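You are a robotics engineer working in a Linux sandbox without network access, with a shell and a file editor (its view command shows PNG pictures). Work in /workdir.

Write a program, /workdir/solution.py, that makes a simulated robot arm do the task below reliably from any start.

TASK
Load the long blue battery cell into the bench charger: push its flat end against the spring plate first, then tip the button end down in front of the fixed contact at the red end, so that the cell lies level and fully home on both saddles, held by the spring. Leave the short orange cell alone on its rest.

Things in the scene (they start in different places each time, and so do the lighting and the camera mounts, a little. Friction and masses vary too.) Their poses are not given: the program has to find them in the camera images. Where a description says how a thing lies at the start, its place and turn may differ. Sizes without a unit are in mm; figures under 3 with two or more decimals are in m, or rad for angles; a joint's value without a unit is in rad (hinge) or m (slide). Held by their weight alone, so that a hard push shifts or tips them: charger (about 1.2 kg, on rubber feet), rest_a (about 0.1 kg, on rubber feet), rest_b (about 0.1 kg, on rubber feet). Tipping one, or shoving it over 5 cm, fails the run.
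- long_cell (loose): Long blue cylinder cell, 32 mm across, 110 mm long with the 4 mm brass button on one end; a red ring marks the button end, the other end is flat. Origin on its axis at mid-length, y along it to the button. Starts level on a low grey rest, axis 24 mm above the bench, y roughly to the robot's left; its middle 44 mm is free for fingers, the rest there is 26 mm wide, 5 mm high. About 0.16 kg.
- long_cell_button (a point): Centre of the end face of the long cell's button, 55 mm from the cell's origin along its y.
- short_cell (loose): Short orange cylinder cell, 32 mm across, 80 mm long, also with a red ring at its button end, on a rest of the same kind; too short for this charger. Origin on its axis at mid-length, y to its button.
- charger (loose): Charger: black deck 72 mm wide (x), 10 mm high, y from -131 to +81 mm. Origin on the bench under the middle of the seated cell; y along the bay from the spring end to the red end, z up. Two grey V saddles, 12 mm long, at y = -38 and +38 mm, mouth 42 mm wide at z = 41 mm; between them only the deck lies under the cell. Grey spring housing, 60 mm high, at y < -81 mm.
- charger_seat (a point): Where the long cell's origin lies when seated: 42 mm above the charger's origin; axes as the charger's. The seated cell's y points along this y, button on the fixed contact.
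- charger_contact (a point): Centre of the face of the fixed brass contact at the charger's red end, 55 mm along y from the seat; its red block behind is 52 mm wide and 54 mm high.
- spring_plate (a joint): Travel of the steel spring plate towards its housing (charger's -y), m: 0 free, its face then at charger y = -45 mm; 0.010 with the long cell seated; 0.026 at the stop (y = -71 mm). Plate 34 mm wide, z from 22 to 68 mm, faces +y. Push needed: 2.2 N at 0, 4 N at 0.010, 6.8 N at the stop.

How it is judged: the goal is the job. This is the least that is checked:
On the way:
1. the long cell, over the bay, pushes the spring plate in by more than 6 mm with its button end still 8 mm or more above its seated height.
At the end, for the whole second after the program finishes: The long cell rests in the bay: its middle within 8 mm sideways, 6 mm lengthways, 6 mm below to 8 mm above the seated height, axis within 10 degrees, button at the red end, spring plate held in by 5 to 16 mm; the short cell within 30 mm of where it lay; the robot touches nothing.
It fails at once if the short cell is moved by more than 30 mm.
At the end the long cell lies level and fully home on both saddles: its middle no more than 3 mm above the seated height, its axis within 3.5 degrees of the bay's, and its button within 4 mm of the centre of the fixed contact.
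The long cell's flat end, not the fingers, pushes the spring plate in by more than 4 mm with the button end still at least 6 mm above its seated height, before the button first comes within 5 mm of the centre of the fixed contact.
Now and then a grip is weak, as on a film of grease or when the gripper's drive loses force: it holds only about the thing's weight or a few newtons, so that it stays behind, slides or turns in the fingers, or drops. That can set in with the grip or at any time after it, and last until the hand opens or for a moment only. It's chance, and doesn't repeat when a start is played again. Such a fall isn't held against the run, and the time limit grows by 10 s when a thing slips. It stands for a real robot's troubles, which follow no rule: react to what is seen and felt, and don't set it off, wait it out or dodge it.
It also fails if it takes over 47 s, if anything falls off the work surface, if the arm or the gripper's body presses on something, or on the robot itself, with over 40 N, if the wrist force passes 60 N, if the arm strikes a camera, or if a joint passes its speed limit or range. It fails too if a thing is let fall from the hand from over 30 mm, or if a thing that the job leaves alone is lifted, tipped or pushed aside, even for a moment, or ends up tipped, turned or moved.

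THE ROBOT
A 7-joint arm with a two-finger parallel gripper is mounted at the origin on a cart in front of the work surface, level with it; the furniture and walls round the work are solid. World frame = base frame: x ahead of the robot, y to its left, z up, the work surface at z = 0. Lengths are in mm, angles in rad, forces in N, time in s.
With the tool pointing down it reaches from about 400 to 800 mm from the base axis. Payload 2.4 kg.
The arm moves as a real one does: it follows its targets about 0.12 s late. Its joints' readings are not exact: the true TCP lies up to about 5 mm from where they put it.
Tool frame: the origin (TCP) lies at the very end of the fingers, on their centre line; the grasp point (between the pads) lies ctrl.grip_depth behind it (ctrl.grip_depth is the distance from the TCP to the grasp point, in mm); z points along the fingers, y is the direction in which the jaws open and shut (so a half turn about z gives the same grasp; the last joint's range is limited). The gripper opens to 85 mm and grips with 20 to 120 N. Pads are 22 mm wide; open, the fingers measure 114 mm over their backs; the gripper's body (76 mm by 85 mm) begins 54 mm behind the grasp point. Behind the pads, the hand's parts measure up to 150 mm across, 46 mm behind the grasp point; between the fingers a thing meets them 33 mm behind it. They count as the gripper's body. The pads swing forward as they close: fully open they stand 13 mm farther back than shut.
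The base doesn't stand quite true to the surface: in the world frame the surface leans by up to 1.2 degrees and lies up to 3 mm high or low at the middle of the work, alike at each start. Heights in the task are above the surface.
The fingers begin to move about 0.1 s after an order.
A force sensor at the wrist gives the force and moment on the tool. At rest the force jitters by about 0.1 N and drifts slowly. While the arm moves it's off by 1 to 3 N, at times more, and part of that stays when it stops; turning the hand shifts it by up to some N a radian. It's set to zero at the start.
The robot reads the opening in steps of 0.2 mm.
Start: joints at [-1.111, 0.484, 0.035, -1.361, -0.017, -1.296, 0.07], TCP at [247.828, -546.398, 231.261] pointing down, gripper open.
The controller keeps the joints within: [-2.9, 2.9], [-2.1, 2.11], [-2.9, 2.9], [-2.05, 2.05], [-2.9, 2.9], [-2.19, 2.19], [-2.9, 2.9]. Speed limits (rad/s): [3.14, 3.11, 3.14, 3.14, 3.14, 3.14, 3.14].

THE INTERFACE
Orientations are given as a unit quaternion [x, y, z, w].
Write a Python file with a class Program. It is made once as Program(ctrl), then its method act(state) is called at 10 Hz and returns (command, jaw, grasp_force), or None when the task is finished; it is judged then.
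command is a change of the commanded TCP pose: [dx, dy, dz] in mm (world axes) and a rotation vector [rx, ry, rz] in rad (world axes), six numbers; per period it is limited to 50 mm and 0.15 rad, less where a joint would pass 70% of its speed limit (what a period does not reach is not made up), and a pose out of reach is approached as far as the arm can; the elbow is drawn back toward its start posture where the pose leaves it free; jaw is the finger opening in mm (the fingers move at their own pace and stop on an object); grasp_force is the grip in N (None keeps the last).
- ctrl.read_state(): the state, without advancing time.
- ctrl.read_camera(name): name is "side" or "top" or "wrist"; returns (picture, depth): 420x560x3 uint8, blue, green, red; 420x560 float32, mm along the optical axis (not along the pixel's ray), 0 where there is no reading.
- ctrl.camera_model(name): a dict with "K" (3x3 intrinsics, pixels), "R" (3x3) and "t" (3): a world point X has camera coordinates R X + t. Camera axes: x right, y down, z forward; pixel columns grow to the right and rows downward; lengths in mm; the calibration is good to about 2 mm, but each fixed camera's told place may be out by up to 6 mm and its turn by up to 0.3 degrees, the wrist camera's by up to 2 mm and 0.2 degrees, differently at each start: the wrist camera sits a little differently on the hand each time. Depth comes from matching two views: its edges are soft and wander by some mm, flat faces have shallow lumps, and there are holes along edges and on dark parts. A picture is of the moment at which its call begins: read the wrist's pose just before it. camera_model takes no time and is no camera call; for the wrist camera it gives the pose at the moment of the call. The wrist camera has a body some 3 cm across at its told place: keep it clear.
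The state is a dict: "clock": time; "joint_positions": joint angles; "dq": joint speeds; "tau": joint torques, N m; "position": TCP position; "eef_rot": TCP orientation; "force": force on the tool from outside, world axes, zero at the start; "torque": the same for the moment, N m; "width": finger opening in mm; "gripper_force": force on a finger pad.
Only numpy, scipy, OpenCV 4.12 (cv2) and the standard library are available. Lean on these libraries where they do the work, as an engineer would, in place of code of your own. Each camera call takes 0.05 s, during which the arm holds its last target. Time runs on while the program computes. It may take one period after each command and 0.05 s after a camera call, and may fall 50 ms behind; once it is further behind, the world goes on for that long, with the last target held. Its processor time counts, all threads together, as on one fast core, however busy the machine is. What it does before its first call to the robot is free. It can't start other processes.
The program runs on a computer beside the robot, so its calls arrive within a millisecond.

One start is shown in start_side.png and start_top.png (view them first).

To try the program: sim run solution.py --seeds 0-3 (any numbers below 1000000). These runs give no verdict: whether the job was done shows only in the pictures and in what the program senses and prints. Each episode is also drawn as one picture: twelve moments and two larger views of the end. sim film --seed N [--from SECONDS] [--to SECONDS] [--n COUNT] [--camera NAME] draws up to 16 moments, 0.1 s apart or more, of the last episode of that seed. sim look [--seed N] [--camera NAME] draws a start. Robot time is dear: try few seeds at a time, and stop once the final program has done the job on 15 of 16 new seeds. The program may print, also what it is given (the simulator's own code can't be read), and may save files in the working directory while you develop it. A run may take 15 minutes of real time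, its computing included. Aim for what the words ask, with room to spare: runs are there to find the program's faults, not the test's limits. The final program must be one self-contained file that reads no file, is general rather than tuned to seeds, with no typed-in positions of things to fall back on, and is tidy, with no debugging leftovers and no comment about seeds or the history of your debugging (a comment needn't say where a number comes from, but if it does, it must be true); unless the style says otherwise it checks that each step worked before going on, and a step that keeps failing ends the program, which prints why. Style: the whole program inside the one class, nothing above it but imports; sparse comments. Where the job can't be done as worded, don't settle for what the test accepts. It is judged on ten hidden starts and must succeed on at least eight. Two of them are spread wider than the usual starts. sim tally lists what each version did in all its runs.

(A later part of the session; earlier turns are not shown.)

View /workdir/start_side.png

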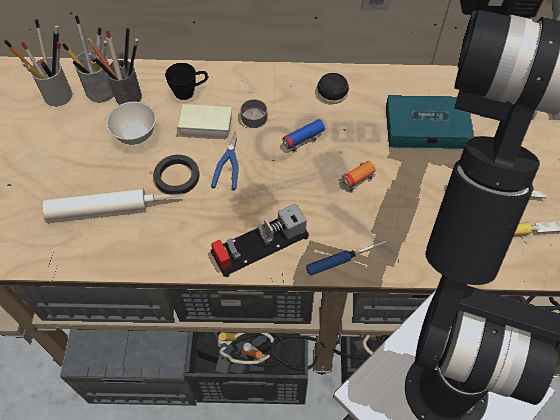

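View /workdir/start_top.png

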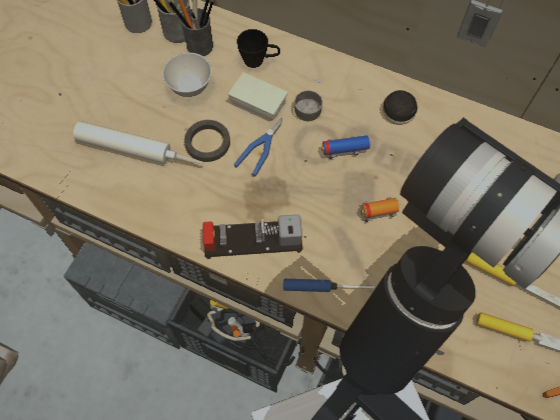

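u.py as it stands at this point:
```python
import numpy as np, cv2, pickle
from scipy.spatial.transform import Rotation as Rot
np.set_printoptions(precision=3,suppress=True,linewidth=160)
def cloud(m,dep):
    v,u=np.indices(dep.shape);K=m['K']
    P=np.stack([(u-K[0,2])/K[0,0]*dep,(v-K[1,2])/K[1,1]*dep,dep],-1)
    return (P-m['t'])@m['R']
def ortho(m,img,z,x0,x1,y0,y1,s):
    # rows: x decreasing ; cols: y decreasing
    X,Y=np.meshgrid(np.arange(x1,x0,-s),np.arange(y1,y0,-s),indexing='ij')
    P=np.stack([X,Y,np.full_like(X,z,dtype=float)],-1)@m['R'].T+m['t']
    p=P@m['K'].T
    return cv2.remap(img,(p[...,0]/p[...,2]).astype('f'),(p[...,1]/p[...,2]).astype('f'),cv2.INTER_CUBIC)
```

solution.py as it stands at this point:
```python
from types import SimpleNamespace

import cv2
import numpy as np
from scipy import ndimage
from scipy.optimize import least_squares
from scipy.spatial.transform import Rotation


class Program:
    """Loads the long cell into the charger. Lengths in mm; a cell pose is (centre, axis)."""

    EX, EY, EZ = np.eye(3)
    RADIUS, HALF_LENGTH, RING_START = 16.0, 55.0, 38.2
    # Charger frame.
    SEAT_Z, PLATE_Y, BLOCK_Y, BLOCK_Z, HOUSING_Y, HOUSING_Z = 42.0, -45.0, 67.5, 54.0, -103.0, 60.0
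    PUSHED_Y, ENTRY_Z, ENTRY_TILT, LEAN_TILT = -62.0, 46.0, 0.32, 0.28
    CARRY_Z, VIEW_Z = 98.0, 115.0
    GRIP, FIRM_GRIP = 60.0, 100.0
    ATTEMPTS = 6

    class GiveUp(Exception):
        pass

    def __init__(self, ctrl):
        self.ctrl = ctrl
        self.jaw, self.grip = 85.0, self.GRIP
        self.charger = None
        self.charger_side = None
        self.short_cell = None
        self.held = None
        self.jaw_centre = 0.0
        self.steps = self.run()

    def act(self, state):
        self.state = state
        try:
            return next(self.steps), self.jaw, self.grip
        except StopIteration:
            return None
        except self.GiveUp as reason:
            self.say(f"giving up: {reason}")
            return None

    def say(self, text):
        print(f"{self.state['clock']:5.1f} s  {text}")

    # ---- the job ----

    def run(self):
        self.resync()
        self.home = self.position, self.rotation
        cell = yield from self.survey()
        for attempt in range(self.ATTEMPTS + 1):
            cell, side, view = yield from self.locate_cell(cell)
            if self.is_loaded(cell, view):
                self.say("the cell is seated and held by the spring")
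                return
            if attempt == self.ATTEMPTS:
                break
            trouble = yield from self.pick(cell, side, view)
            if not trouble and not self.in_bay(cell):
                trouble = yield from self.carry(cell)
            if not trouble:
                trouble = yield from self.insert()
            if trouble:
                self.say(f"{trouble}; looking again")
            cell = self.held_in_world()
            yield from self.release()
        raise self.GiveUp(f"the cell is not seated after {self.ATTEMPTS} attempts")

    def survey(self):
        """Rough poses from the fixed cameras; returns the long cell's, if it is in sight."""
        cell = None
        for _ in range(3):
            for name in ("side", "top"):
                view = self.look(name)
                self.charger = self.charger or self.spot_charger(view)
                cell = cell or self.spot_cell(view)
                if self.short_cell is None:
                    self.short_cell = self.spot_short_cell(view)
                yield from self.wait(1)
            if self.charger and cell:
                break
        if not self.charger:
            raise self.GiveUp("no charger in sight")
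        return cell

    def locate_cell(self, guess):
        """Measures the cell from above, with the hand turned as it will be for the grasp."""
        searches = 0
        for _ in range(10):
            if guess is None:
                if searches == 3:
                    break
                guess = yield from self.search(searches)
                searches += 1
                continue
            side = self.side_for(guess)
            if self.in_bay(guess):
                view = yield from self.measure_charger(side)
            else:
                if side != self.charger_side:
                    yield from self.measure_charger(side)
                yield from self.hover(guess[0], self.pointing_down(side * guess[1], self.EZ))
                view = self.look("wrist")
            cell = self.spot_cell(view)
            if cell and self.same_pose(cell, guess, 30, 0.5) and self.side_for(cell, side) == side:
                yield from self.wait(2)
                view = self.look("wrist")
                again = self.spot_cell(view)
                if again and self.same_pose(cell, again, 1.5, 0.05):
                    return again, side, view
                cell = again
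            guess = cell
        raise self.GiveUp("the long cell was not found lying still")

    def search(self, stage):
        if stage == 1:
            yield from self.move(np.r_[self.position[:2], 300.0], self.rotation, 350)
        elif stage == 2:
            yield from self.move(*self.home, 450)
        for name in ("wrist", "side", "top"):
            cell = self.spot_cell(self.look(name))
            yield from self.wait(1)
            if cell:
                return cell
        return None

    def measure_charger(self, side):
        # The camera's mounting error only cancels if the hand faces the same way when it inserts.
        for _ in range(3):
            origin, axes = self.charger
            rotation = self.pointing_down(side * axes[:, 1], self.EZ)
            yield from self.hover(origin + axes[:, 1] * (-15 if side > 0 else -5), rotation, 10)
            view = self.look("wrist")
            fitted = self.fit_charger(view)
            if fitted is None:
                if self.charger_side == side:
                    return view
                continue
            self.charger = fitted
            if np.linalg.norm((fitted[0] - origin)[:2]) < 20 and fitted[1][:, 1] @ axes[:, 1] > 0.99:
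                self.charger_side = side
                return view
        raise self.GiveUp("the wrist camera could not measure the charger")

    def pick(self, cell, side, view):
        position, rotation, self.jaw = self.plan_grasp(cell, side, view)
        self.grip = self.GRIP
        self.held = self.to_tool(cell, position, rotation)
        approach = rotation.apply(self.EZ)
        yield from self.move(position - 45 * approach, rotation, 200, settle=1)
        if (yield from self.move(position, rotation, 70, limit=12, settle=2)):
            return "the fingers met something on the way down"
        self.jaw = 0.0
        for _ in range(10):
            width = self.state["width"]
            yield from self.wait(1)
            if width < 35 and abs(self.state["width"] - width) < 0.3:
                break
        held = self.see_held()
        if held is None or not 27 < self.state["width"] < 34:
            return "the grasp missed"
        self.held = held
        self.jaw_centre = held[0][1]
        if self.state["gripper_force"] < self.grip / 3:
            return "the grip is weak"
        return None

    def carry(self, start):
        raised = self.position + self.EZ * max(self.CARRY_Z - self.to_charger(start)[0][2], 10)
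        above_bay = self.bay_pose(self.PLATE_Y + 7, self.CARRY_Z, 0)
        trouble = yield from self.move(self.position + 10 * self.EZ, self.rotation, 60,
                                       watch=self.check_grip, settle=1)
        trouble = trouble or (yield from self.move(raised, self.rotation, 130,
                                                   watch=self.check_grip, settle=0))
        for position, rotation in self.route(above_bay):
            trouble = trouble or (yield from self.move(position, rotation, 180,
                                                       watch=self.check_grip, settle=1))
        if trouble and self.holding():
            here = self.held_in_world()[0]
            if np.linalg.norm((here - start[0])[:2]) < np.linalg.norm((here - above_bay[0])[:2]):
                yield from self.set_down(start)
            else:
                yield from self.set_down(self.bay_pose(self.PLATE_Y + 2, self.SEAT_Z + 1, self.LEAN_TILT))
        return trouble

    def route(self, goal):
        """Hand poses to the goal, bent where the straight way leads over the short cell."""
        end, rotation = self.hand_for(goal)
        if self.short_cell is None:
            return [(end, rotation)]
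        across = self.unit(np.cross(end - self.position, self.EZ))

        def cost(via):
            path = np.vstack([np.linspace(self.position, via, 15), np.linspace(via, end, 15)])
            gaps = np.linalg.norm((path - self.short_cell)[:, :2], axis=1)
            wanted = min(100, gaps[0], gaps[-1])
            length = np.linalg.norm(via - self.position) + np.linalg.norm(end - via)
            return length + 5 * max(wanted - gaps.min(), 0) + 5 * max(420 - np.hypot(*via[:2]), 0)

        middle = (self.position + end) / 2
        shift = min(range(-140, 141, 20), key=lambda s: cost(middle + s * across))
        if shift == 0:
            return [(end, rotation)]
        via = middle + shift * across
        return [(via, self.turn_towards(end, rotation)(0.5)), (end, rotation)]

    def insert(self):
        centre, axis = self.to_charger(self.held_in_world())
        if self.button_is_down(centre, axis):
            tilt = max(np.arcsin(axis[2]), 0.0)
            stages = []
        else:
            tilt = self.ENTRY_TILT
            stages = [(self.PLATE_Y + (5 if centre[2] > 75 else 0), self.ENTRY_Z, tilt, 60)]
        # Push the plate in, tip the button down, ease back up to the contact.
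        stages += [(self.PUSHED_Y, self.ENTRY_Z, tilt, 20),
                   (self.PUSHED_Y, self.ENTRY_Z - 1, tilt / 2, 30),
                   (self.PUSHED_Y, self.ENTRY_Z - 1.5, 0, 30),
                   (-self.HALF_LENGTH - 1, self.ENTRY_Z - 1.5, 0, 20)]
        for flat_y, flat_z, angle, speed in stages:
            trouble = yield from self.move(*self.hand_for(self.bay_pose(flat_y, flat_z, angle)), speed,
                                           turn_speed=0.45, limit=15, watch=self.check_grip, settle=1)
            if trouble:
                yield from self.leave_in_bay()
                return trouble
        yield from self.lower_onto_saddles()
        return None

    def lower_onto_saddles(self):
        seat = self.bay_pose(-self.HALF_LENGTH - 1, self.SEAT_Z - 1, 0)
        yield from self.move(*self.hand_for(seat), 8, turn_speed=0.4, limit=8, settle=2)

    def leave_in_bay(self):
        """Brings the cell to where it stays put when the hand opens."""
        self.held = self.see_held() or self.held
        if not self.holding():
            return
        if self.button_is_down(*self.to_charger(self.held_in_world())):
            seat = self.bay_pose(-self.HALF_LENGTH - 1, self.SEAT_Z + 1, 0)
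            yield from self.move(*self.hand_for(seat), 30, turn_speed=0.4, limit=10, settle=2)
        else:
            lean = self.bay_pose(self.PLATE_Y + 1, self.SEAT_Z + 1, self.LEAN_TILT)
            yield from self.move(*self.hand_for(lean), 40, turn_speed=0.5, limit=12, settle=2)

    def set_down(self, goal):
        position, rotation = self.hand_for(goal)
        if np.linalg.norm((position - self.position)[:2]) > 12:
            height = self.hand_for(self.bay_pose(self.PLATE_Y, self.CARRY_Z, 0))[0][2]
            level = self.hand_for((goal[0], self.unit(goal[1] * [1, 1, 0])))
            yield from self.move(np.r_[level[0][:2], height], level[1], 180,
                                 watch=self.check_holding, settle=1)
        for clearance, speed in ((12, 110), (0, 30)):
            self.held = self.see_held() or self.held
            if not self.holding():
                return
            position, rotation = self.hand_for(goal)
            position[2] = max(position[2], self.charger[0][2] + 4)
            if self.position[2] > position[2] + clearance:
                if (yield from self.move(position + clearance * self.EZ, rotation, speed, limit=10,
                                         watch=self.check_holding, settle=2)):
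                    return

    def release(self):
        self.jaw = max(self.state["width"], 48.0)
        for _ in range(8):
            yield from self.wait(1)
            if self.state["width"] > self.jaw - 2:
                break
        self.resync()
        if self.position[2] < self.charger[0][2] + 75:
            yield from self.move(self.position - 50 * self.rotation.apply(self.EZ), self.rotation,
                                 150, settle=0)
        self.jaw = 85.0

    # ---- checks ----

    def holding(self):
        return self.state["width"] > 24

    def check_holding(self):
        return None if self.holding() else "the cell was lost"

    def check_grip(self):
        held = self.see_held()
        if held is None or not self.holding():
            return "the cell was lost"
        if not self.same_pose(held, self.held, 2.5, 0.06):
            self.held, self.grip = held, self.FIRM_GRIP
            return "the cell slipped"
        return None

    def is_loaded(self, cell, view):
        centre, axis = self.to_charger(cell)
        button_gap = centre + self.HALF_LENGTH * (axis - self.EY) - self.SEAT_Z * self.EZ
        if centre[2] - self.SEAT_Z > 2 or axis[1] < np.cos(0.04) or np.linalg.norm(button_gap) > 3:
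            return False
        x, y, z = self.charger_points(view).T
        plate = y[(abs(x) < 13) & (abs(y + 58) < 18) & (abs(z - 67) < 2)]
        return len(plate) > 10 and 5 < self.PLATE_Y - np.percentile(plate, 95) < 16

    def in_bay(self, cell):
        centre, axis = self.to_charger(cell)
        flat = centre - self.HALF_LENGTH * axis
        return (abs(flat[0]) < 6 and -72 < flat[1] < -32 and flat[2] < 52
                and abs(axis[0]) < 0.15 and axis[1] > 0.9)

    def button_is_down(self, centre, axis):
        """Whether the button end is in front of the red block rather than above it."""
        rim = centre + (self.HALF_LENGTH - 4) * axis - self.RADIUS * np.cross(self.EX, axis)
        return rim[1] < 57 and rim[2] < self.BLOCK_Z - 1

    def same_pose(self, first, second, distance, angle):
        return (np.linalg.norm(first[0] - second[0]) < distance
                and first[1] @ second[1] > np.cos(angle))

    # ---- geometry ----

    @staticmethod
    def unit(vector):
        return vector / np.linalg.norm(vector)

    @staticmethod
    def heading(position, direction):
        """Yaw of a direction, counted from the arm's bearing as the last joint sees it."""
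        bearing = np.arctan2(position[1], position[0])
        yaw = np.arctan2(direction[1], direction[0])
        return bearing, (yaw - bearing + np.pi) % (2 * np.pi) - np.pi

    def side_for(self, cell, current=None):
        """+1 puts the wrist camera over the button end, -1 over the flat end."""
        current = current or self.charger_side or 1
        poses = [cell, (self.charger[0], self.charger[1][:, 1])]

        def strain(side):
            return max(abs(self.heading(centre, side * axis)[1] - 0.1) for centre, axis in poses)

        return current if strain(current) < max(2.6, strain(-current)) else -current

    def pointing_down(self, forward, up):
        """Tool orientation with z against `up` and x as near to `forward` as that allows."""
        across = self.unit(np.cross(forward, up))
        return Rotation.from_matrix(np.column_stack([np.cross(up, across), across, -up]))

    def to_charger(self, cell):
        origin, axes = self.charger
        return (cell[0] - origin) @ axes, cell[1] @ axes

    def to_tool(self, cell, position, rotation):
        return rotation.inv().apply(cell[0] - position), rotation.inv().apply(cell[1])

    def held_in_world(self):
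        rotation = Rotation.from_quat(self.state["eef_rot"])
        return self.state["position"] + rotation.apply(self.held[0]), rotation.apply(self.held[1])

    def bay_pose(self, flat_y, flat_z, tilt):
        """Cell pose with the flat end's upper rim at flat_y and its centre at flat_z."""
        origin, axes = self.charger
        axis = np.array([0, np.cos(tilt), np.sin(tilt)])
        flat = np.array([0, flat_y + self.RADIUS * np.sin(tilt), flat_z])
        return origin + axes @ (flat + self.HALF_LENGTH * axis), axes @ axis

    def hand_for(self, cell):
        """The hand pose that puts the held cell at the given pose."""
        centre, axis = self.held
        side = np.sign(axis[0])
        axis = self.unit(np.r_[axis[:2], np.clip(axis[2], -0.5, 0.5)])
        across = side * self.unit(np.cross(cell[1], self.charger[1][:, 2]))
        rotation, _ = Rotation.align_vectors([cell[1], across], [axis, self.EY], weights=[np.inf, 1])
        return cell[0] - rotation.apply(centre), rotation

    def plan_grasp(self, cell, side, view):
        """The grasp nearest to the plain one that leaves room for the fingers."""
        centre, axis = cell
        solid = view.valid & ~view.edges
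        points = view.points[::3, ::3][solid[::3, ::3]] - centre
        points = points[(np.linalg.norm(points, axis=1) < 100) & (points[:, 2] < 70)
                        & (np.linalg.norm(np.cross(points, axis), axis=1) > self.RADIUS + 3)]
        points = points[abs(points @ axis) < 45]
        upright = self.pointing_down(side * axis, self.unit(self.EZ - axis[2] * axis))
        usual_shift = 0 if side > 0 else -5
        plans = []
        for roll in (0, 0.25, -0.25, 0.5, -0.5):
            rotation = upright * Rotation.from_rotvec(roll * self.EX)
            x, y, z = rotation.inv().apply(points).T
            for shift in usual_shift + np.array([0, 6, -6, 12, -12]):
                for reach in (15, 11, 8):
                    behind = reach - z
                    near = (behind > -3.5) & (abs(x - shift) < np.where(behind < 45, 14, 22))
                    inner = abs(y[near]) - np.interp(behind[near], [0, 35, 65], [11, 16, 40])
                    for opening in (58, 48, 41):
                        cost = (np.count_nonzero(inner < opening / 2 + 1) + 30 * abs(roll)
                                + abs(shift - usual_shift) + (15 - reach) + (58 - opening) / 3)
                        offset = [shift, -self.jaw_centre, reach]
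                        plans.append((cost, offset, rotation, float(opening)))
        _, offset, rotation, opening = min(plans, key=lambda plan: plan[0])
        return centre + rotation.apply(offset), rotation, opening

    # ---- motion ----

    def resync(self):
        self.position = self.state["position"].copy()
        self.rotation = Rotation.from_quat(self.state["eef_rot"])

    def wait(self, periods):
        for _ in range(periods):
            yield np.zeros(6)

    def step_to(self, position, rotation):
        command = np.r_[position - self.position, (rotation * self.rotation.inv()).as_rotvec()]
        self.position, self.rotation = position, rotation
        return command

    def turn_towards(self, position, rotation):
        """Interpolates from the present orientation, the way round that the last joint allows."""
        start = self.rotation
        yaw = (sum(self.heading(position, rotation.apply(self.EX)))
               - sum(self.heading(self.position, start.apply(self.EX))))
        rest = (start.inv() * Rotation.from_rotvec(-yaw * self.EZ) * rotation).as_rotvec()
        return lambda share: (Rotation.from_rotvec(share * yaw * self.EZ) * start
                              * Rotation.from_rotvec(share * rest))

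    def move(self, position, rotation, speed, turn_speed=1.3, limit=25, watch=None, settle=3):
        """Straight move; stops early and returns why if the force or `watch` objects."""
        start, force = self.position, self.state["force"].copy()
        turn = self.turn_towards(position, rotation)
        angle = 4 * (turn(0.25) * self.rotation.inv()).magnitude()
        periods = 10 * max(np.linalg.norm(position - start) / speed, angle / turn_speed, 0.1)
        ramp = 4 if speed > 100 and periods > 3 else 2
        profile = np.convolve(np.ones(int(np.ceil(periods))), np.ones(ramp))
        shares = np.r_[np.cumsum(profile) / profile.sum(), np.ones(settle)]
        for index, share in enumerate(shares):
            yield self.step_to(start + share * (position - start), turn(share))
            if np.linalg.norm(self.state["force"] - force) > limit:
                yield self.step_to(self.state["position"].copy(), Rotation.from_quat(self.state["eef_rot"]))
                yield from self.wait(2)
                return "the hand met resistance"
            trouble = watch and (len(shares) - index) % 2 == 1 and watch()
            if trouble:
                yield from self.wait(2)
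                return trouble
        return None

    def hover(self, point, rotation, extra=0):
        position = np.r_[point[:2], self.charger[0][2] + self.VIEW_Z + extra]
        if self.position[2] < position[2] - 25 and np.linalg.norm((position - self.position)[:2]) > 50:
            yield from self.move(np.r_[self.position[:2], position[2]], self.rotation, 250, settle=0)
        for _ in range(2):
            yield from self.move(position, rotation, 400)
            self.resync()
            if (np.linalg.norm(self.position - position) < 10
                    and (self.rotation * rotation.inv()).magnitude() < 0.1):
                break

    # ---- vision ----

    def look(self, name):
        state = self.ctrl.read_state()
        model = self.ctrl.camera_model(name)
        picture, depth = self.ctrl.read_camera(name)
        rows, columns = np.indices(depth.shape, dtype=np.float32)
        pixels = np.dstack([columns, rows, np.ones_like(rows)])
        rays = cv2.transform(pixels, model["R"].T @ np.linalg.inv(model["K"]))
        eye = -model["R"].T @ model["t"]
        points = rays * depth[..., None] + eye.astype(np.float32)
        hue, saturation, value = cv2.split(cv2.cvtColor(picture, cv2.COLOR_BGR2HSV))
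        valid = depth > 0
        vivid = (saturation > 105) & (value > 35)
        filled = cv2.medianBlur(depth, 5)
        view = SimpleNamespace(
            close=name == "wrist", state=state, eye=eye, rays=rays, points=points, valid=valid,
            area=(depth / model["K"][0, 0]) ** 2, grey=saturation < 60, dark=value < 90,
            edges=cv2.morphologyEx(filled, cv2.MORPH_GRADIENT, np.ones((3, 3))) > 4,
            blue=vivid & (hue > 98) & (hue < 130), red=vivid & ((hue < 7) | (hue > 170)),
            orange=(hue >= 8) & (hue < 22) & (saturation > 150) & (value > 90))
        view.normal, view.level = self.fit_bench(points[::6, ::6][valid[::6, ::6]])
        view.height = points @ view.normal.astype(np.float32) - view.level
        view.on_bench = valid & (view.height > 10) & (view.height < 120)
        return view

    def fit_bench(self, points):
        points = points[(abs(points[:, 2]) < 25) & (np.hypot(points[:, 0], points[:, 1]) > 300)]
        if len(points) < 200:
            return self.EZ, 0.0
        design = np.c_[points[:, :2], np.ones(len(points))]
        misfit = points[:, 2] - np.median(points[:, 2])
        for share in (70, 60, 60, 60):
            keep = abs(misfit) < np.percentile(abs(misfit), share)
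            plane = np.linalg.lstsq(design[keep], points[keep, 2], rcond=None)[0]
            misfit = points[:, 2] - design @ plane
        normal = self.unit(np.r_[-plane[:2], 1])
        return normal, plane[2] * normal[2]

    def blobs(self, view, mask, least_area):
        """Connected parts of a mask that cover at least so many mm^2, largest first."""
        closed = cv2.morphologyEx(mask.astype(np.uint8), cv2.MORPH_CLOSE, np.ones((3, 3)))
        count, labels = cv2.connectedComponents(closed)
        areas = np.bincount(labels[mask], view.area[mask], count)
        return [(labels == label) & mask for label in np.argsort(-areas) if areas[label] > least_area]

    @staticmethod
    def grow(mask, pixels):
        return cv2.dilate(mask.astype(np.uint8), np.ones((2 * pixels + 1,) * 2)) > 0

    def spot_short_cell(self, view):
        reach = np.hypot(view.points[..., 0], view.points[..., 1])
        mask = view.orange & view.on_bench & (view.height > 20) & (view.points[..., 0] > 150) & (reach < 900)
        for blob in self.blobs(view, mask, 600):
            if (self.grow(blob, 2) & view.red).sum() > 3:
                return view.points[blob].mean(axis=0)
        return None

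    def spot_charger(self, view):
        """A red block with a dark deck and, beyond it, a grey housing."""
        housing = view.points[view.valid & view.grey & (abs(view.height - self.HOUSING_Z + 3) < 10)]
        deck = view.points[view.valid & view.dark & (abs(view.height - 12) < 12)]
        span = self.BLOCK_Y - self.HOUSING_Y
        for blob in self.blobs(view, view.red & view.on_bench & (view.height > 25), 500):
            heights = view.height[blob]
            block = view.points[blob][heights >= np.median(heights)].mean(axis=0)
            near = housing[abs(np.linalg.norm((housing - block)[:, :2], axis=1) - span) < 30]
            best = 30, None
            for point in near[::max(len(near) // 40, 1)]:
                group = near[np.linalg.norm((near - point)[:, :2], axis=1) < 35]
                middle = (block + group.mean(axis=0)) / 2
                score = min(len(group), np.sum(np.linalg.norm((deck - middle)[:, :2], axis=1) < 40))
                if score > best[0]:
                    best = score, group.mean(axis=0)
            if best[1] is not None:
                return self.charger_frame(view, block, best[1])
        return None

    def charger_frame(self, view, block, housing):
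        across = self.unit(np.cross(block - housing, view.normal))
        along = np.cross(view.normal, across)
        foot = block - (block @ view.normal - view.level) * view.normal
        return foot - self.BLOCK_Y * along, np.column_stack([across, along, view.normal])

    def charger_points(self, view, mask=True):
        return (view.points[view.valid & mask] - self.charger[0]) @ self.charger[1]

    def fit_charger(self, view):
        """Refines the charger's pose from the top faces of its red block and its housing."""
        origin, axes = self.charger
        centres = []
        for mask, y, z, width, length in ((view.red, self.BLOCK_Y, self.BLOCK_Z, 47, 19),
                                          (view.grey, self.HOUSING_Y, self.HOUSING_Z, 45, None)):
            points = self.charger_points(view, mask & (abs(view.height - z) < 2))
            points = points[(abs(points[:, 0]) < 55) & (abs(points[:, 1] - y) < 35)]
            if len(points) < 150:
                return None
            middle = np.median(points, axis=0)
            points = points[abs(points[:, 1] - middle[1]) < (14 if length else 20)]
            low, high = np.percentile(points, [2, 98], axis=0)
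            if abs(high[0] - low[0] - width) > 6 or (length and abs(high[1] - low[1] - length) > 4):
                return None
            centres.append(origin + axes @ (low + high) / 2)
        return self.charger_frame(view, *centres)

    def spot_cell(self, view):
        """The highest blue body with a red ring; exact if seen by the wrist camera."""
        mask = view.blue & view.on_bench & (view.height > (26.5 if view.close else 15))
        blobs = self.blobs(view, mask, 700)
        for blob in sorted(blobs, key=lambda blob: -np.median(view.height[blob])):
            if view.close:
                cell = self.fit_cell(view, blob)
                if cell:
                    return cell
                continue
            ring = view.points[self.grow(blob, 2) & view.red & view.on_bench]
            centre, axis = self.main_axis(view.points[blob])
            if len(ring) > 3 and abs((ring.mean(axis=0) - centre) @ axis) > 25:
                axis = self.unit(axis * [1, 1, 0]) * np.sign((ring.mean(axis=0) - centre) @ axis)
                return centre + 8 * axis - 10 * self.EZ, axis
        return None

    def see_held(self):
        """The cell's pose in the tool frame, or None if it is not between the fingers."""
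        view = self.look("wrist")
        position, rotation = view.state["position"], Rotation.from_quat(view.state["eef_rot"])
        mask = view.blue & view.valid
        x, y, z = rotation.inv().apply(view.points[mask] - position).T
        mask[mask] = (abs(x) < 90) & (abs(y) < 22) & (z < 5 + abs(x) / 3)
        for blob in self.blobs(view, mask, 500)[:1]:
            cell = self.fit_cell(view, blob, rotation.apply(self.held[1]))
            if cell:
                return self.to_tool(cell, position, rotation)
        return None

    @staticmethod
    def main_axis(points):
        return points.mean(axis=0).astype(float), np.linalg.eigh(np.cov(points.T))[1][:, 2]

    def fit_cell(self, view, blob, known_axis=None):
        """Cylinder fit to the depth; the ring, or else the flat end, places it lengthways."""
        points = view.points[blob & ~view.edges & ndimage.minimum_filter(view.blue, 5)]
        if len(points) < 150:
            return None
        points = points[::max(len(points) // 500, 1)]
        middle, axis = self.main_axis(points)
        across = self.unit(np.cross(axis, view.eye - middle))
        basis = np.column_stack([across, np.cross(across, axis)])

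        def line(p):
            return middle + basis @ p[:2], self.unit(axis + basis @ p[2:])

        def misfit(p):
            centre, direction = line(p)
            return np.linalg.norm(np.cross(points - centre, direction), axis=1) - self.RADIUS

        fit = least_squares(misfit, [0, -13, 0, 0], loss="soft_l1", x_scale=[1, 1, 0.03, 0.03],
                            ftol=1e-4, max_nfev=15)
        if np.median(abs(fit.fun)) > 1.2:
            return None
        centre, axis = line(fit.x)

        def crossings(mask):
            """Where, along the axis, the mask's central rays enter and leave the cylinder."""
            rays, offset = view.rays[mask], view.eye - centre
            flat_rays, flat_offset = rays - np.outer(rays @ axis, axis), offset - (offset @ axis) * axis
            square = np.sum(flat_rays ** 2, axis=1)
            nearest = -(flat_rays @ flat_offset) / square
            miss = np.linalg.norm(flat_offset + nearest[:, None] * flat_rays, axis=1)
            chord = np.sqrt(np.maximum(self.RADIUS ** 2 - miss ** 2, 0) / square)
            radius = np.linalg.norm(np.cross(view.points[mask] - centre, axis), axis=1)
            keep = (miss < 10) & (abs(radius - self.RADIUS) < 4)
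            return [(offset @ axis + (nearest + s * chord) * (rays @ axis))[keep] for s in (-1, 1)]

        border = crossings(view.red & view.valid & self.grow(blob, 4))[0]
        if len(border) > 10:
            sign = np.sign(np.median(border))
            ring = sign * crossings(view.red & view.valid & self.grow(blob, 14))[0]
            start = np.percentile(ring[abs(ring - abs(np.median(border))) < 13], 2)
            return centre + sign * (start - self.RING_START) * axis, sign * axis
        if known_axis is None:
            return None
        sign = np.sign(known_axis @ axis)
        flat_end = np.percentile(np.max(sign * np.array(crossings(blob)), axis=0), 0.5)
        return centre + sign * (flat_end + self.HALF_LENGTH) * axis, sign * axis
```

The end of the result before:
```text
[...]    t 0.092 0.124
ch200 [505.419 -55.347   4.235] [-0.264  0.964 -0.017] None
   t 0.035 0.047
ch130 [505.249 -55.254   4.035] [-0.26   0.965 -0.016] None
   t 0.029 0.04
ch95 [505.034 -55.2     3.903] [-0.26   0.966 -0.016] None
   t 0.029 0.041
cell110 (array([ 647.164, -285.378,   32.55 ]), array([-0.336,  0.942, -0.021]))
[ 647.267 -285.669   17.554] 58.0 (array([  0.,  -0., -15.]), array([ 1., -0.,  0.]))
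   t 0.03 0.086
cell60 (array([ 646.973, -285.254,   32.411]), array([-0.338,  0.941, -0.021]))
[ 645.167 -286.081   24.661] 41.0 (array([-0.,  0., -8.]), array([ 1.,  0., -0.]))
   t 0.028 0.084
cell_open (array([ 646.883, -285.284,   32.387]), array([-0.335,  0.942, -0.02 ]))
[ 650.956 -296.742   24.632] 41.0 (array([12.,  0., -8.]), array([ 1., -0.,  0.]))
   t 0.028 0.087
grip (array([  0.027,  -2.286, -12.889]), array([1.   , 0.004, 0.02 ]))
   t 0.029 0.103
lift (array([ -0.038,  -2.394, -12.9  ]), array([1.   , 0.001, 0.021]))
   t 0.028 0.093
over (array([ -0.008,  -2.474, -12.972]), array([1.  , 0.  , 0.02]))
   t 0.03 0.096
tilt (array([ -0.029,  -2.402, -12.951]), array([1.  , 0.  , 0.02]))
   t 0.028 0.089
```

```bash
cd /workdir; cat > mk.py <<'E'
import sys
src=open('solution.py').read().replace('class Program:','class Base:')
fault=open(sys.argv[2]).read() if len(sys.argv)>2 else ''
open(sys.argv[1],'w').write(src+'''

import pickle, os
np.set_printoptions(precision=2,suppress=True,linewidth=170)
class Spy:
    def __init__(s,c): s.c=c;s.shots=[];s.grip_depth=c.grip_depth
    def read_state(s): s.st=s.c.read_state();return s.st
    def camera_model(s,n): s.m=s.c.camera_model(n);return s.m
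    def read_camera(s,n):
        r=s.c.read_camera(n);s.shots.append((n,s.st,s.m)+tuple(r));return r
class Logged(Base):
    def __init__(s,c): super().__init__(Spy(c));s.log=[];s.stage=''
    def hook(s,r): return r
    def act(s,st):
        r=super().act(st)
        if r is not None: r=s.hook(r)
        s.log.append((st,s.stage,s.position,s.held,s.charger,r))
        if r is None:
            name='/workdir/d/r_%d_%d.pk'%tuple(np.round(s.charger[0][:2]))
            print(name,'qmax',np.abs([l[0]['joint_positions'] for l in s.log]).max(0))
            pickle.dump((s.ctrl.shots,s.log),open(name,'wb'))
        return r
    def pick(s,cell,side,view):
        s.stage='pick';g=s.plan_grasp(cell,side,view) if 0 else None
        r=yield from super().pick(cell,side,view)
        s.say(f'picked side {side} cell {cell[0]} {cell[1]} held {s.held[0]} {s.held[1]} w {s.state["width"]:.1f} f {s.state["gripper_force"]:.0f}');return r
    def carry(s,c):
        s.stage='carry';return (yield from super().carry(c))
    def insert(s):
        s.stage='insert';s.say('insert');return (yield from super().insert())
    def lower_onto_saddles(s):
        s.stage='lower';f=s.state['force'];yield from super().lower_onto_saddles()
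        s.say(f'lowered {s.to_charger(s.held_in_world())} dF {(s.state["force"]-f)@s.charger[1]}')
    def release(s):
        s.stage='release';yield from super().release();s.stage='look'
    def is_loaded(s,cell,view):
        r=super().is_loaded(cell,view);c,a=s.to_charger(cell)
        x,y,z=s.charger_points(view).T;pl=y[(abs(x)<13)&(abs(y+58)<18)&(abs(z-67)<2)]
        if s.in_bay(cell): s.say(f'in bay {c} {np.degrees(a[[0,2]])} plate {-45-np.percentile(pl,95) if len(pl) else None}')
        else: s.say(f'cell in charger frame {c} {a}; charger {s.charger[0]} yaw {np.degrees(np.arctan2(s.charger[1][1,1],s.charger[1][0,1])):.0f}')
        return r
'''+(fault or 'class Program(Logged): pass\n'))
E
python3 mk.py t.py; sim run t.py --seeds 1-2
```

```text
seed 1: stopped at 24.10 s: the program stopped with an error, or used up its computing time (24.1 s)
  peaks (forces smoothed over 0.04 s; joint_speed as a share of its limit): {'wrist_N': 5.99, 'joint_speed': 0.33}
  printed:
    Traceback (most recent call last):
      File "/workdir/t.py", line 662, in act
        pickle.dump((s.ctrl.shots,s.log),open(name,'wb'))
        ~~~~~~~~~~~^^^^^^^^^^^^^^^^^^^^^^^^^^^^^^^^^^^^^^
    OSError: [Errno 27] File too large
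      4.8 s  cell in charger frame [  77.59 -260.23   22.9 ] [-0.08  1.   -0.  ]; charger [505.31 -54.76   4.05] yaw 105
      6.8 s  picked side 1 cell [ 647.47 -285.5    32.65] [-0.34  0.94 -0.02] held [  0.3   -2.41 -13.16] [ 1.  0. -0.] w 30.2 f 59
     11.1 s  insert
     17.1 s  lowered (array([ 0.89, -2.19, 43.47]), array([ 0.,  1., -0.])) dF [-0.45 -0.68  4.03]
     18.9 s  in bay [ 1.65  1.18 44.03] [0.27 0.07] plate 9.246925795157239
     20.9 s  picked side 1 cell [506.22 -56.52  47.95] [-0.26  0.97 -0.02] held [  0.07  -2.38 -15.18] [ 1. -0.  0.] w 30.2 f 59
     20.9 s  insert
     22.2 s  the cell slipped; looking again
     24.1 s  in bay [-0.07  1.17 42.56] [ 0.25 -0.03] plate 9.567387722858868
     24.1 s  the cell is seated and held by the spring
    /workdir/d/r_506_-59.pk qmax [1.11 0.89 0.43 1.91 0.27 1.3  2.25]
seed 2: stopped at 18.55 s: the program stopped with an error, or used up its computing time (18.55 s)
  peaks (forces smoothed over 0.04 s; joint_speed as a share of its limit): {'wrist_N': 8.13, 'joint_speed': 0.26}
  printed:
    Traceback (most recent call last):
      File "/workdir/t.py", line 662, in act
        pickle.dump((s.ctrl.shots,s.log),open(name,'wb'))
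        ~~~~~~~~~~~^^^^^^^^^^^^^^^^^^^^^^^^^^^^^^^^^^^^^^
    OSError: [Errno 27] File too large
      4.4 s  cell in charger frame [  47.97 -264.17   24.76] [-0.04  1.   -0.  ]; charger [547.37 110.35   3.2 ] yaw 76
      6.3 s  picked side 1 cell [ 527.17 -157.27   29.07] [ 0.21  0.98 -0.  ] held [ -0.72  -0.68 -14.26] [ 1. -0. -0.] w 30.2 f 59
     10.3 s  insert
     16.6 s  lowered (array([-0.03,  0.16, 41.66]), array([-0.,  1., -0.])) dF [-1.38 -2.27  4.86]
     18.5 s  in bay [ 0.53  1.42 42.42] [-0.2   0.08] plate 9.235902393574563
     18.5 s  the cell is seated and held by the spring
    /workdir/d/r_548_110.pk qmax [1.11 0.63 0.49 1.95 0.34 1.3  1.56]
seed 1 drawn, picture: /workdir/pics/film_7_1.png
seed 2 drawn, picture: /workdir/pics/film_7_2.png
2 run
```

View /workdir/pics/film_7_1.png

```bash
cd /workdir; ls -la d; sim film --seed 1 --from 11 --to 23 --n 16 --camera wrist
```

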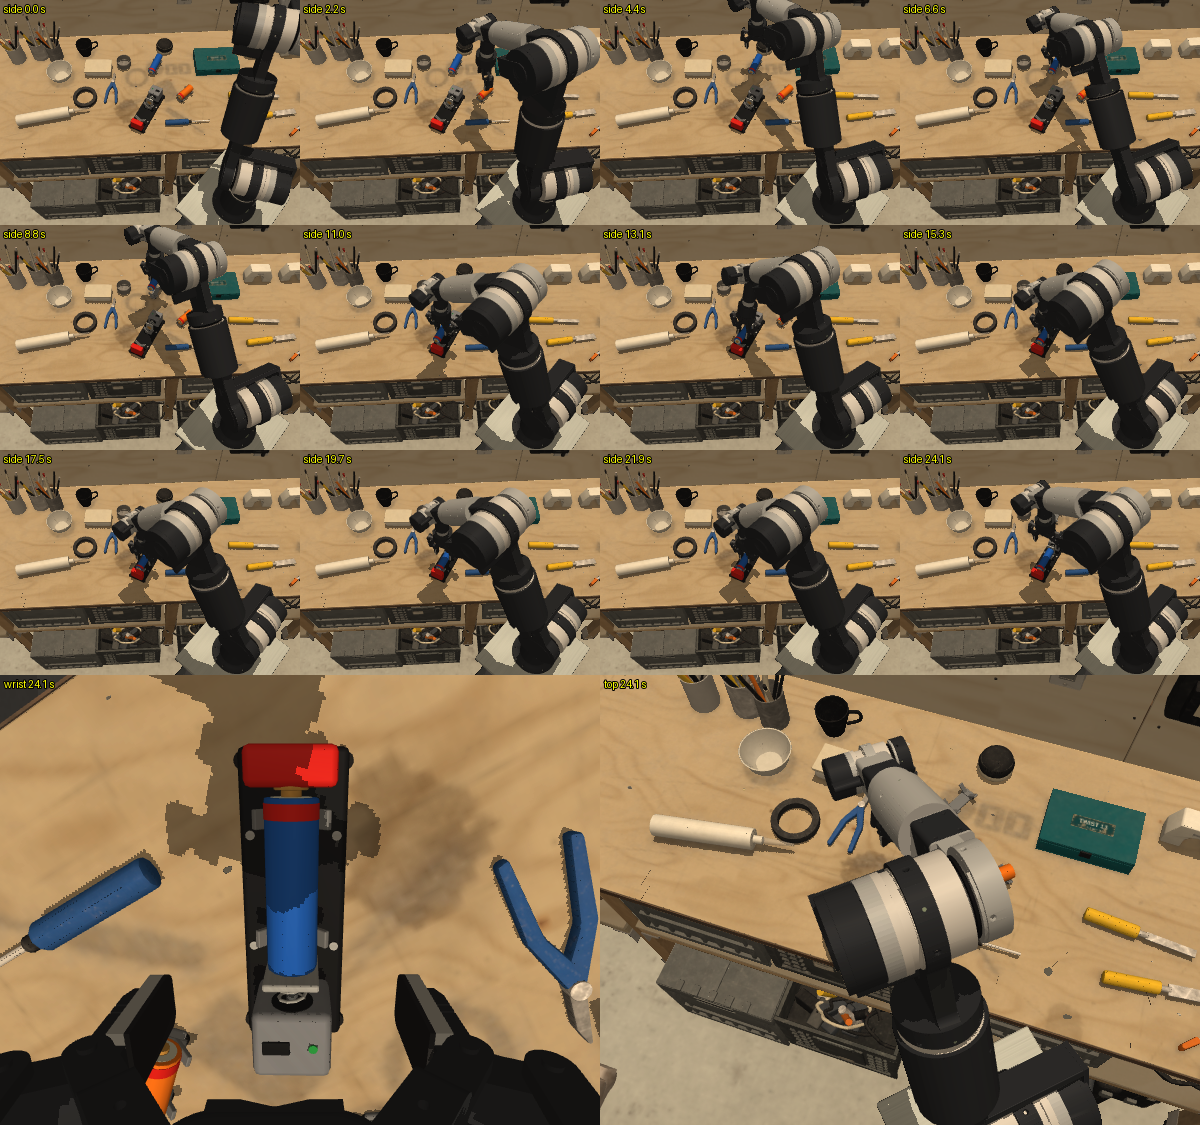

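```text
total 171404
drwxr-xr-x 2 agent agent     4096 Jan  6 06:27 .
drwxr-xr-x 4 agent agent     4096 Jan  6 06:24 ..
-rw-r--r-- 1 agent agent  4941154 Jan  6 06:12 p0_0.pk
-rw-r--r-- 1 agent agent  4941154 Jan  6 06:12 p0_1.pk
-rw-r--r-- 1 agent agent  4941154 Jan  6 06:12 p0_2.pk
-rw-r--r-- 1 agent agent  4941154 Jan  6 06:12 p0_3.pk
-rw-r--r-- 1 agent agent 21514069 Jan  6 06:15 p1_0.pk
-rw-r--r-- 1 agent agent 67108864 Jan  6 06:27 r_506_-59.pk
-rw-r--r-- 1 agent agent 67108864 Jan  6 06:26 r_548_110.pk
picture: /workdir/pics/part_0_1.png
```

View /workdir/pics/part_0_1.png

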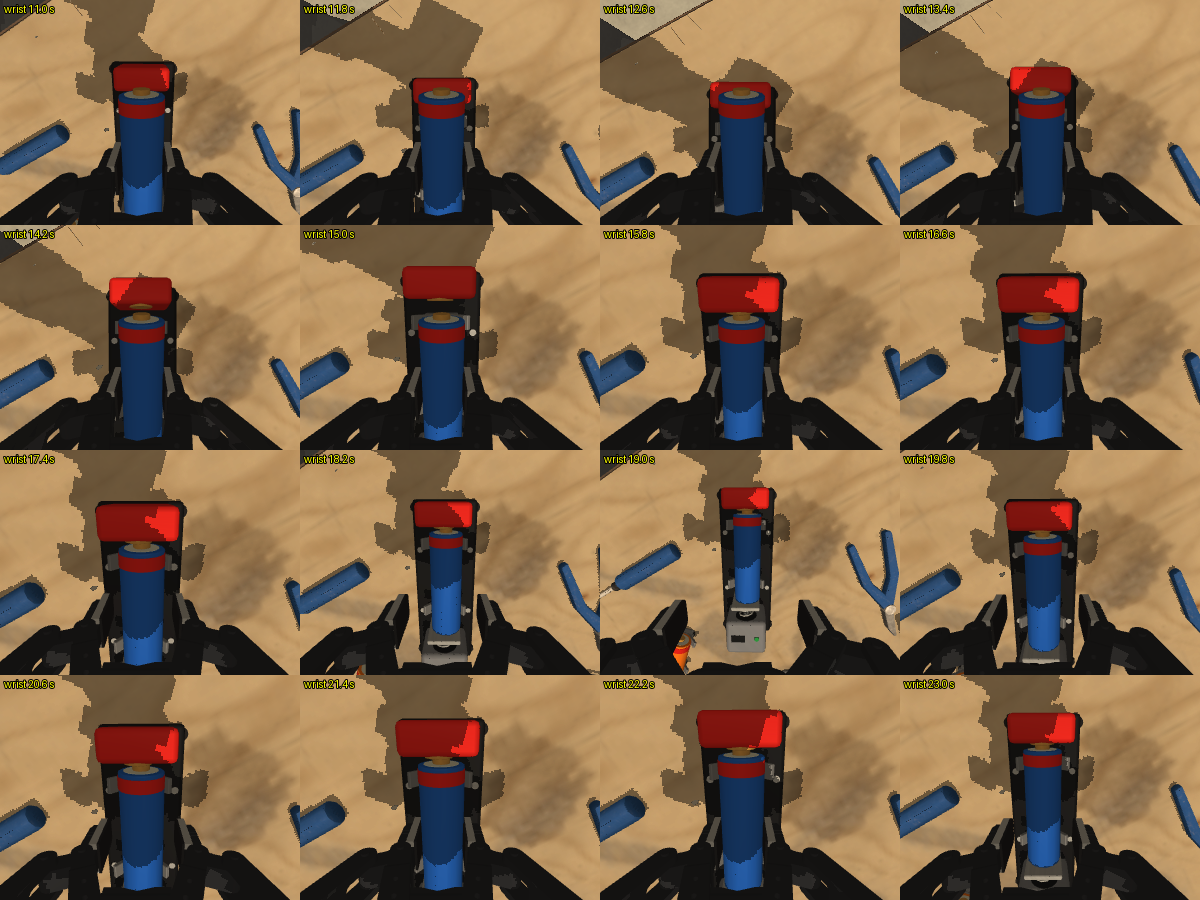

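```bash
cd /workdir; rm d/r_*; python3 - <<'E'
s=open('mk.py').read()
s=s.replace("s.shots.append((n,s.st,s.m)+tuple(r))","s.shots.append((n,s.st,s.m)+tuple(r))")
s=s.replace("pickle.dump((s.ctrl.shots,s.log),open(name,'wb'))","""pickle.dump(s.log,open(name,'wb'))
            for i in range(0,len(s.ctrl.shots),30): pickle.dump(s.ctrl.shots[i:i+30],open(name+'.%d'%(i//30),'wb'))""")
open('mk.py','w').write(s)
E
python3 mk.py t.py; sim run t.py --seeds 1; cat > tr.py <<'E'
from u import *
import sys
L=pickle.load(open(sys.argv[1],'rb'));t0,t1=map(float,sys.argv[2:4]);f0=None
for st,stage,p,held,ch,r in L:
    if t0<=st['clock']<=t1 and held is not None:
        R=Rot.from_quat(st['eef_rot']);c=(st['position']+R.apply(held[0])-ch[0])@ch[1];a=R.apply(held[1])@ch[1]
        if f0 is None:f0=st['force']
        print(f"{st['clock']:.2f} {stage:7}",c.round(1),np.degrees(a[[0,2]]).round(1),'cmd-meas',((p-st['position'])@ch[1]).round(1),'F',((st['force']-f0)@ch[1]).round(1),round(st['width'],1),round(st['gripper_force']))
E
python3 tr.py d/r_5*.pk 10.5 18.5
```

```text
seed 1: ran (27.45 s)
  peaks (forces smoothed over 0.04 s; joint_speed as a share of its limit): {'wrist_N': 11.54, 'joint_speed': 0.33}
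  printed:
      4.8 s  cell in charger frame [  77.59 -260.23   22.9 ] [-0.08  1.   -0.  ]; charger [505.31 -54.76   4.05] yaw 105
      6.8 s  picked side 1 cell [ 647.47 -285.5    32.65] [-0.34  0.94 -0.02] held [  0.3   -2.41 -13.16] [ 1.  0. -0.] w 30.2 f 59
     11.1 s  insert
     17.1 s  lowered (array([ 0.89, -2.19, 43.47]), array([ 0.,  1., -0.])) dF [-0.45 -0.68  4.03]
     18.9 s  in bay [ 1.65  1.18 44.03] [0.27 0.07] plate 9.246925795157239
     20.9 s  picked side 1 cell [506.22 -56.52  47.95] [-0.26  0.97 -0.02] held [  0.07  -2.38 -15.18] [ 1. -0.  0.] w 30.2 f 59
     20.9 s  insert
     24.2 s  lowered (array([-0.18, -1.7 , 42.42]), array([0., 1., 0.])) dF [-2.97 -1.28 13.66]
     26.1 s  in bay [ 0.75  1.13 42.69] [0.23 0.03] plate 9.363110948675725
     26.1 s  the cell is seated and held by the spring
    /workdir/d/r_506_-62.pk qmax [1.11 0.89 0.43 1.91 0.27 1.3  2.25]
seed 1 drawn, picture: /workdir/pics/film_8_1.png
1 run
10.55 carry   [ 13.2 -25.9  99. ] [-0.6 -0.1] cmd-meas [-9.8 30.6 -1.1] F [0. 0. 0.] 30.2 59
10.70 carry   [ 7.2 -6.2 99.1] [-0.5 -0. ] cmd-meas [-6.1 19.1 -1.2] F [-0.2  1.   0.8] 30.2 59
10.80 carry   [ 5.1  3.2 99.3] [-0.3 -0.1] cmd-meas [-5.2 13.8 -1.3] F [-0.2  2.   0.3] 30.2 59
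10.95 carry   [ 1.9 13.4 99.2] [-0.2 -0.1] cmd-meas [-1.9  3.6 -1.2] F [0.1 1.6 0.8] 30.2 59
11.05 insert  [ 1.3 16.2 99.3] [-0.1 -0.1] cmd-meas [-1.3  1.1 -3.4] F [-0.1  1.6  0.7] 30.2 59
11.20 insert  [ 0.9 17.1 99.1] [-0.1  0.1] cmd-meas [-0.9  0.7 -7.5] F [0.4 2.  0.8] 30.2 59
11.30 insert  [ 0.  17.1 97.4] [-0.1  1.1] cmd-meas [ -0.    1.  -10.1] F [-0.3  1.6  0.8] 30.2 59
11.45 insert  [ 0.3 16.7 92.7] [-0.   3.4] cmd-meas [-0.4  1.4 -9.6] F [0.1 0.7 0.6] 30.2 59
11.55 insert  [ 0.2 17.  89.1] [-0.   5.4] cmd-meas [ -0.3   1.2 -10.3] F [-0.1  1.   1.3] 30.2 59
11.70 insert  [ 0.2 16.3 83.8] [0. 8.] cmd-meas [-0.2  1.9 -9.3] F [-0.4  0.9  0.4] 30.2 59
11.80 insert  [ 0.2 16.9 80.4] [-0.   9.9] cmd-meas [ -0.2   1.4 -10.3] F [0.1 1.2 1. ] 30.2 59
11.95 insert  [ 0.3 16.4 75. ] [ 0.  12.5] cmd-meas [-0.3  1.8 -9.2] F [0.2 0.4 1.3] 30.2 59
12.05 insert  [ 0.4 17.2 71.7] [-0.  14.4] cmd-meas [-0.4  0.9 -8.2] F [0.5 0.6 1.2] 30.2 59
12.20 insert  [ 0.5 16.5 66.3] [ 0.1 16.8] cmd-meas [-0.5  1.  -2.9] F [0.1 0.7 1.1] 30.2 59
12.30 insert  [ 0.4 16.8 64.7] [ 0.1 17.7] cmd-meas [-0.4 -0.5 -1.4] F [0.2 0.5 1.4] 30.2 59
12.45 insert  [ 0.7 17.1 64.5] [-0.  17.9] cmd-meas [-0.7 -2.8 -1.2] F [-0.1  0.6  1.4] 30.2 59
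12.60 insert  [ 1.3 16.9 64.8] [-0.2 18. ] cmd-meas [-1.3 -4.7 -1.5] F [-0.   0.9  1.5] 30.2 59
12.70 insert  [ 1.5 15.8 64.7] [-0.2 18. ] cmd-meas [-1.5 -5.6 -1.4] F [-0.1  0.9  1.7] 30.2 59
12.85 insert  [ 1.2 12.7 64.5] [-0.1 18. ] cmd-meas [-1.2 -4.5 -1.2] F [0.3 0.8 1. ] 30.2 59
12.95 insert  [ 0.9 11.4 64.5] [-0.1 18. ] cmd-meas [-1.  -5.2 -1.2] F [0.6 3.1 1.6] 30.2 59
13.10 insert  [ 1.   9.1 64.4] [-0.1 18. ] cmd-meas [-1.  -4.9 -1.1] F [0.3 3.6 1.4] 30.2 59
13.20 insert  [ 1.   7.4 64.5] [-0.1 18. ] cmd-meas [-1.1 -5.1 -1.2] F [0.1 3.7 1.7] 30.2 59
13.35 insert  [ 1.   4.8 64.5] [-0. 18.] cmd-meas [-1.1 -4.5 -1.2] F [0.9 4.1 1.5] 30.2 59
13.45 insert  [ 1.   3.2 64.5] [-0. 18.] cmd-meas [-1.  -4.9 -1.2] F [0.5 4.3 1.6] 30.2 59
13.60 insert  [ 1.   0.6 64.4] [-0. 18.] cmd-meas [-1.  -4.3 -1.1] F [0.9 4.7 1.2] 30.2 59
13.70 insert  [ 1.  -1.  64.5] [-0. 18.] cmd-meas [-1.  -3.7 -1.2] F [0.9 5.2 0.8] 30.2 59
13.85 insert  [ 1.  -3.4 64.4] [-0. 18.] cmd-meas [-1.  -1.3 -1.1] F [1.4 5.7 0.9] 30.2 59
13.95 insert  [ 0.9 -4.2 64.4] [-0. 18.] cmd-meas [-1.  -0.8 -2.4] F [1.1 5.8 1. ] 30.0 59
14.10 insert  [ 0.8 -4.9 64.3] [ 0.  17.9] cmd-meas [-0.8 -0.7 -4.8] F [0.4 6.1 1.5] 30.0 59
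14.20 insert  [ 0.9 -6.4 62.7] [ 0.2 16.9] cmd-meas [-0.9  0.4 -5.6] F [0.8 5.7 2.8] 30.0 60
14.35 insert  [ 0.6 -5.8 60.2] [ 0.1 14.6] cmd-meas [-0.6 -0.3 -5.5] F [0.1 6.1 1.8] 30.0 59
14.45 insert  [ 0.6 -6.4 58.1] [ 0.2 12.7] cmd-meas [-0.6  0.4 -4.5] F [-0.   6.8  1.6] 30.0 60
14.60 insert  [ 0.5 -5.4 55.7] [ 0.  10.4] cmd-meas [-0.5  0.  -2. ] F [0.5 6.6 1.3] 30.0 60
14.70 insert  [ 0.5 -5.5 54.8] [0.  9.5] cmd-meas [-0.5 -0.2 -2.2] F [0.5 6.2 1.6] 30.0 60
14.85 insert  [ 0.7 -5.9 54.3] [0.1 9. ] cmd-meas [-0.7 -0.7 -4. ] F [-0.4  6.4  2.2] 30.0 60
14.95 insert  [ 0.8 -7.  53.1] [0.2 7.9] cmd-meas [-0.8 -0.4 -5.2] F [-0.4  6.1  1.6] 30.0 60
15.10 insert  [ 0.6 -6.9 50.8] [0.1 5.6] cmd-meas [-0.6 -0.9 -5.1] F [-0.6  6.   1.8] 30.0 60
15.20 insert  [ 0.7 -7.7 48.9] [0.2 3.6] cmd-meas [-0.7 -0.2 -4.4] F [-0.3  6.4  0.1] 30.0 60
15.35 insert  [ 0.6 -7.3 47.1] [0.  1.2] cmd-meas [-0.6  0.1 -2.6] F [-0.2  5.7 -0.3] 30.0 59
15.45 insert  [ 1.1 -7.8 46.4] [-0.   0.2] cmd-meas [-1.1  1.5 -1.9] F [-0.   5.2  0. ] 30.0 60
15.60 insert  [ 1.1 -7.6 46. ] [ 0. -0.] cmd-meas [-1.1  2.8 -1.6] F [-0.4  5.1  1.3] 30.0 60
15.70 insert  [ 1.1 -6.9 45.8] [ 0.  -0.1] cmd-meas [-1.1  3.7 -1.3] F [-0.1  4.9  1.1] 30.0 60
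15.85 insert  [ 1.  -6.3 45.5] [ 0.  -0.2] cmd-meas [-1.   4.6 -1. ] F [0.7 0.2 2.2] 30.0 60
15.95 insert  [ 0.9 -6.2 45.5] [ 0.1 -0.3] cmd-meas [-1.   5.2 -1. ] F [ 1.1 -4.3  0.2] 30.0 60
16.10 insert  [ 0.5 -4.2 45.5] [ 0.1 -0.2] cmd-meas [-0.5  3.2 -1. ] F [ 0.4 -4.   0.3] 30.0 60
16.20 lower   [ 0.4 -3.3 45.5] [ 0.  -0.2] cmd-meas [-0.4  2.3 -1.4] F [ 0.  -3.4  0. ] 30.0 60
16.35 lower   [ 0.4 -2.4 45.6] [ 0.  -0.2] cmd-meas [-0.4  1.4 -2.1] F [-0.6 -3.9  0.6] 30.0 60
16.45 lower   [ 0.4 -2.2 45.5] [ 0.  -0.2] cmd-meas [-0.5  1.3 -2.8] F [-0.9 -4.2  1.1] 30.0 60
16.55 lower   [ 0.4 -2.2 45.5] [ 0.  -0.2] cmd-meas [-0.4  1.3 -3.5] F [-0.5 -4.3  1.7] 30.0 60
16.65 lower   [ 0.5 -2.2 45.4] [ 0.  -0.2] cmd-meas [-0.5  1.3 -4.1] F [-1.1 -3.6  3.7] 30.0 60
16.75 lower   [ 0.7 -2.2 44.9] [ 0.  -0.2] cmd-meas [-0.7  1.2 -3.9] F [-1.1 -3.7  3.9] 30.0 60
16.85 lower   [ 0.8 -2.2 44.2] [ 0.  -0.2] cmd-meas [-0.8  1.3 -3.2] F [-0.6 -3.8  3.7] 30.0 60
16.95 lower   [ 0.9 -2.2 43.6] [ 0.  -0.2] cmd-meas [-0.9  1.2 -2.6] F [-0.5 -4.   3.9] 30.0 60
17.05 release [ 0.9 -2.2 43.5] [ 0.  -0.2] cmd-meas [-0.9  1.2 -2.5] F [-0.4 -4.1  4. ] 30.0 60
17.15 release [ 0.9 -2.2 43.5] [ 0.  -0.2] cmd-meas [-0.9  1.2 -2.5] F [-0.4 -4.5  3.9] 30.0 60
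17.25 release [ 0.8 -0.8 43. ] [ 0.1 -0. ] cmd-meas [-0.9 -0.2 -2. ] F [0.1 1.4 1.9] 43.3 0
17.35 release [ 0.8 -0.3 42.6] [-0. -0.] cmd-meas [-0.   0.   3.1] F [0.1 1.1 1.5] 48.0 0
17.45 release [ 0.8 -0.2 42.5] [-0. -0.] cmd-meas [ 0.  -0.1  9.5] F [0.3 1.2 2.1] 48.0 0
17.55 release [-0.4  0.4 43.8] [-0.   0.1] cmd-meas [ 1.2 -0.6 17.6] F [0.2 1.5 1.1] 48.0 0
17.65 release [-0.7  1.  49.4] [-0.1  0.1] cmd-meas [ 1.5 -1.2 24.4] F [-0.5  0.9  1.3] 48.0 0
17.75 release [ 0.4  1.  59.3] [-0.1  0.1] cmd-meas [ 0.4 -1.2 23.9] F [-0.   1.7  1.9] 48.0 0
17.85 release [ 1.   0.1 71.7] [-0.1  0. ] cmd-meas [-0.2 -0.3 17.7] F [0.6 1.1 2.1] 48.0 0
17.95 release [ 1.4 -0.5 82.1] [-0.1 -0.1] cmd-meas [-0.7  0.4 10.4] F [0.1 1.3 1.9] 48.0 0
18.05 look    [ 1.3 -0.6 88.7] [-0.  -0.1] cmd-meas [-0.8 -3.6 15.2] F [0.4 1.4 2.2] 48.0 0
18.15 look    [ 0.5 -0.5 92.8] [-0.1  0. ] cmd-meas [ -0.2 -12.   33.7] F [0.3 2.  1.2] 48.0 0
18.25 look    [ -0.8  -4.1 103. ] [-0.2  0.3] cmd-meas [  1.  -12.6  35. ] F [0.4 1.9 1.4] 61.2 0
18.35 look    [ -0.2 -12.4 121.9] [-0.   0.5] cmd-meas [ 0.5 -4.3 16. ] F [0.6 1.2 2.8] 75.0 0
18.45 look    [  1.3 -18.1 135.7] [0.1 0.7] cmd-meas [-0.9  1.4  2.2] F [0.  0.8 3.5] 84.9 0
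```

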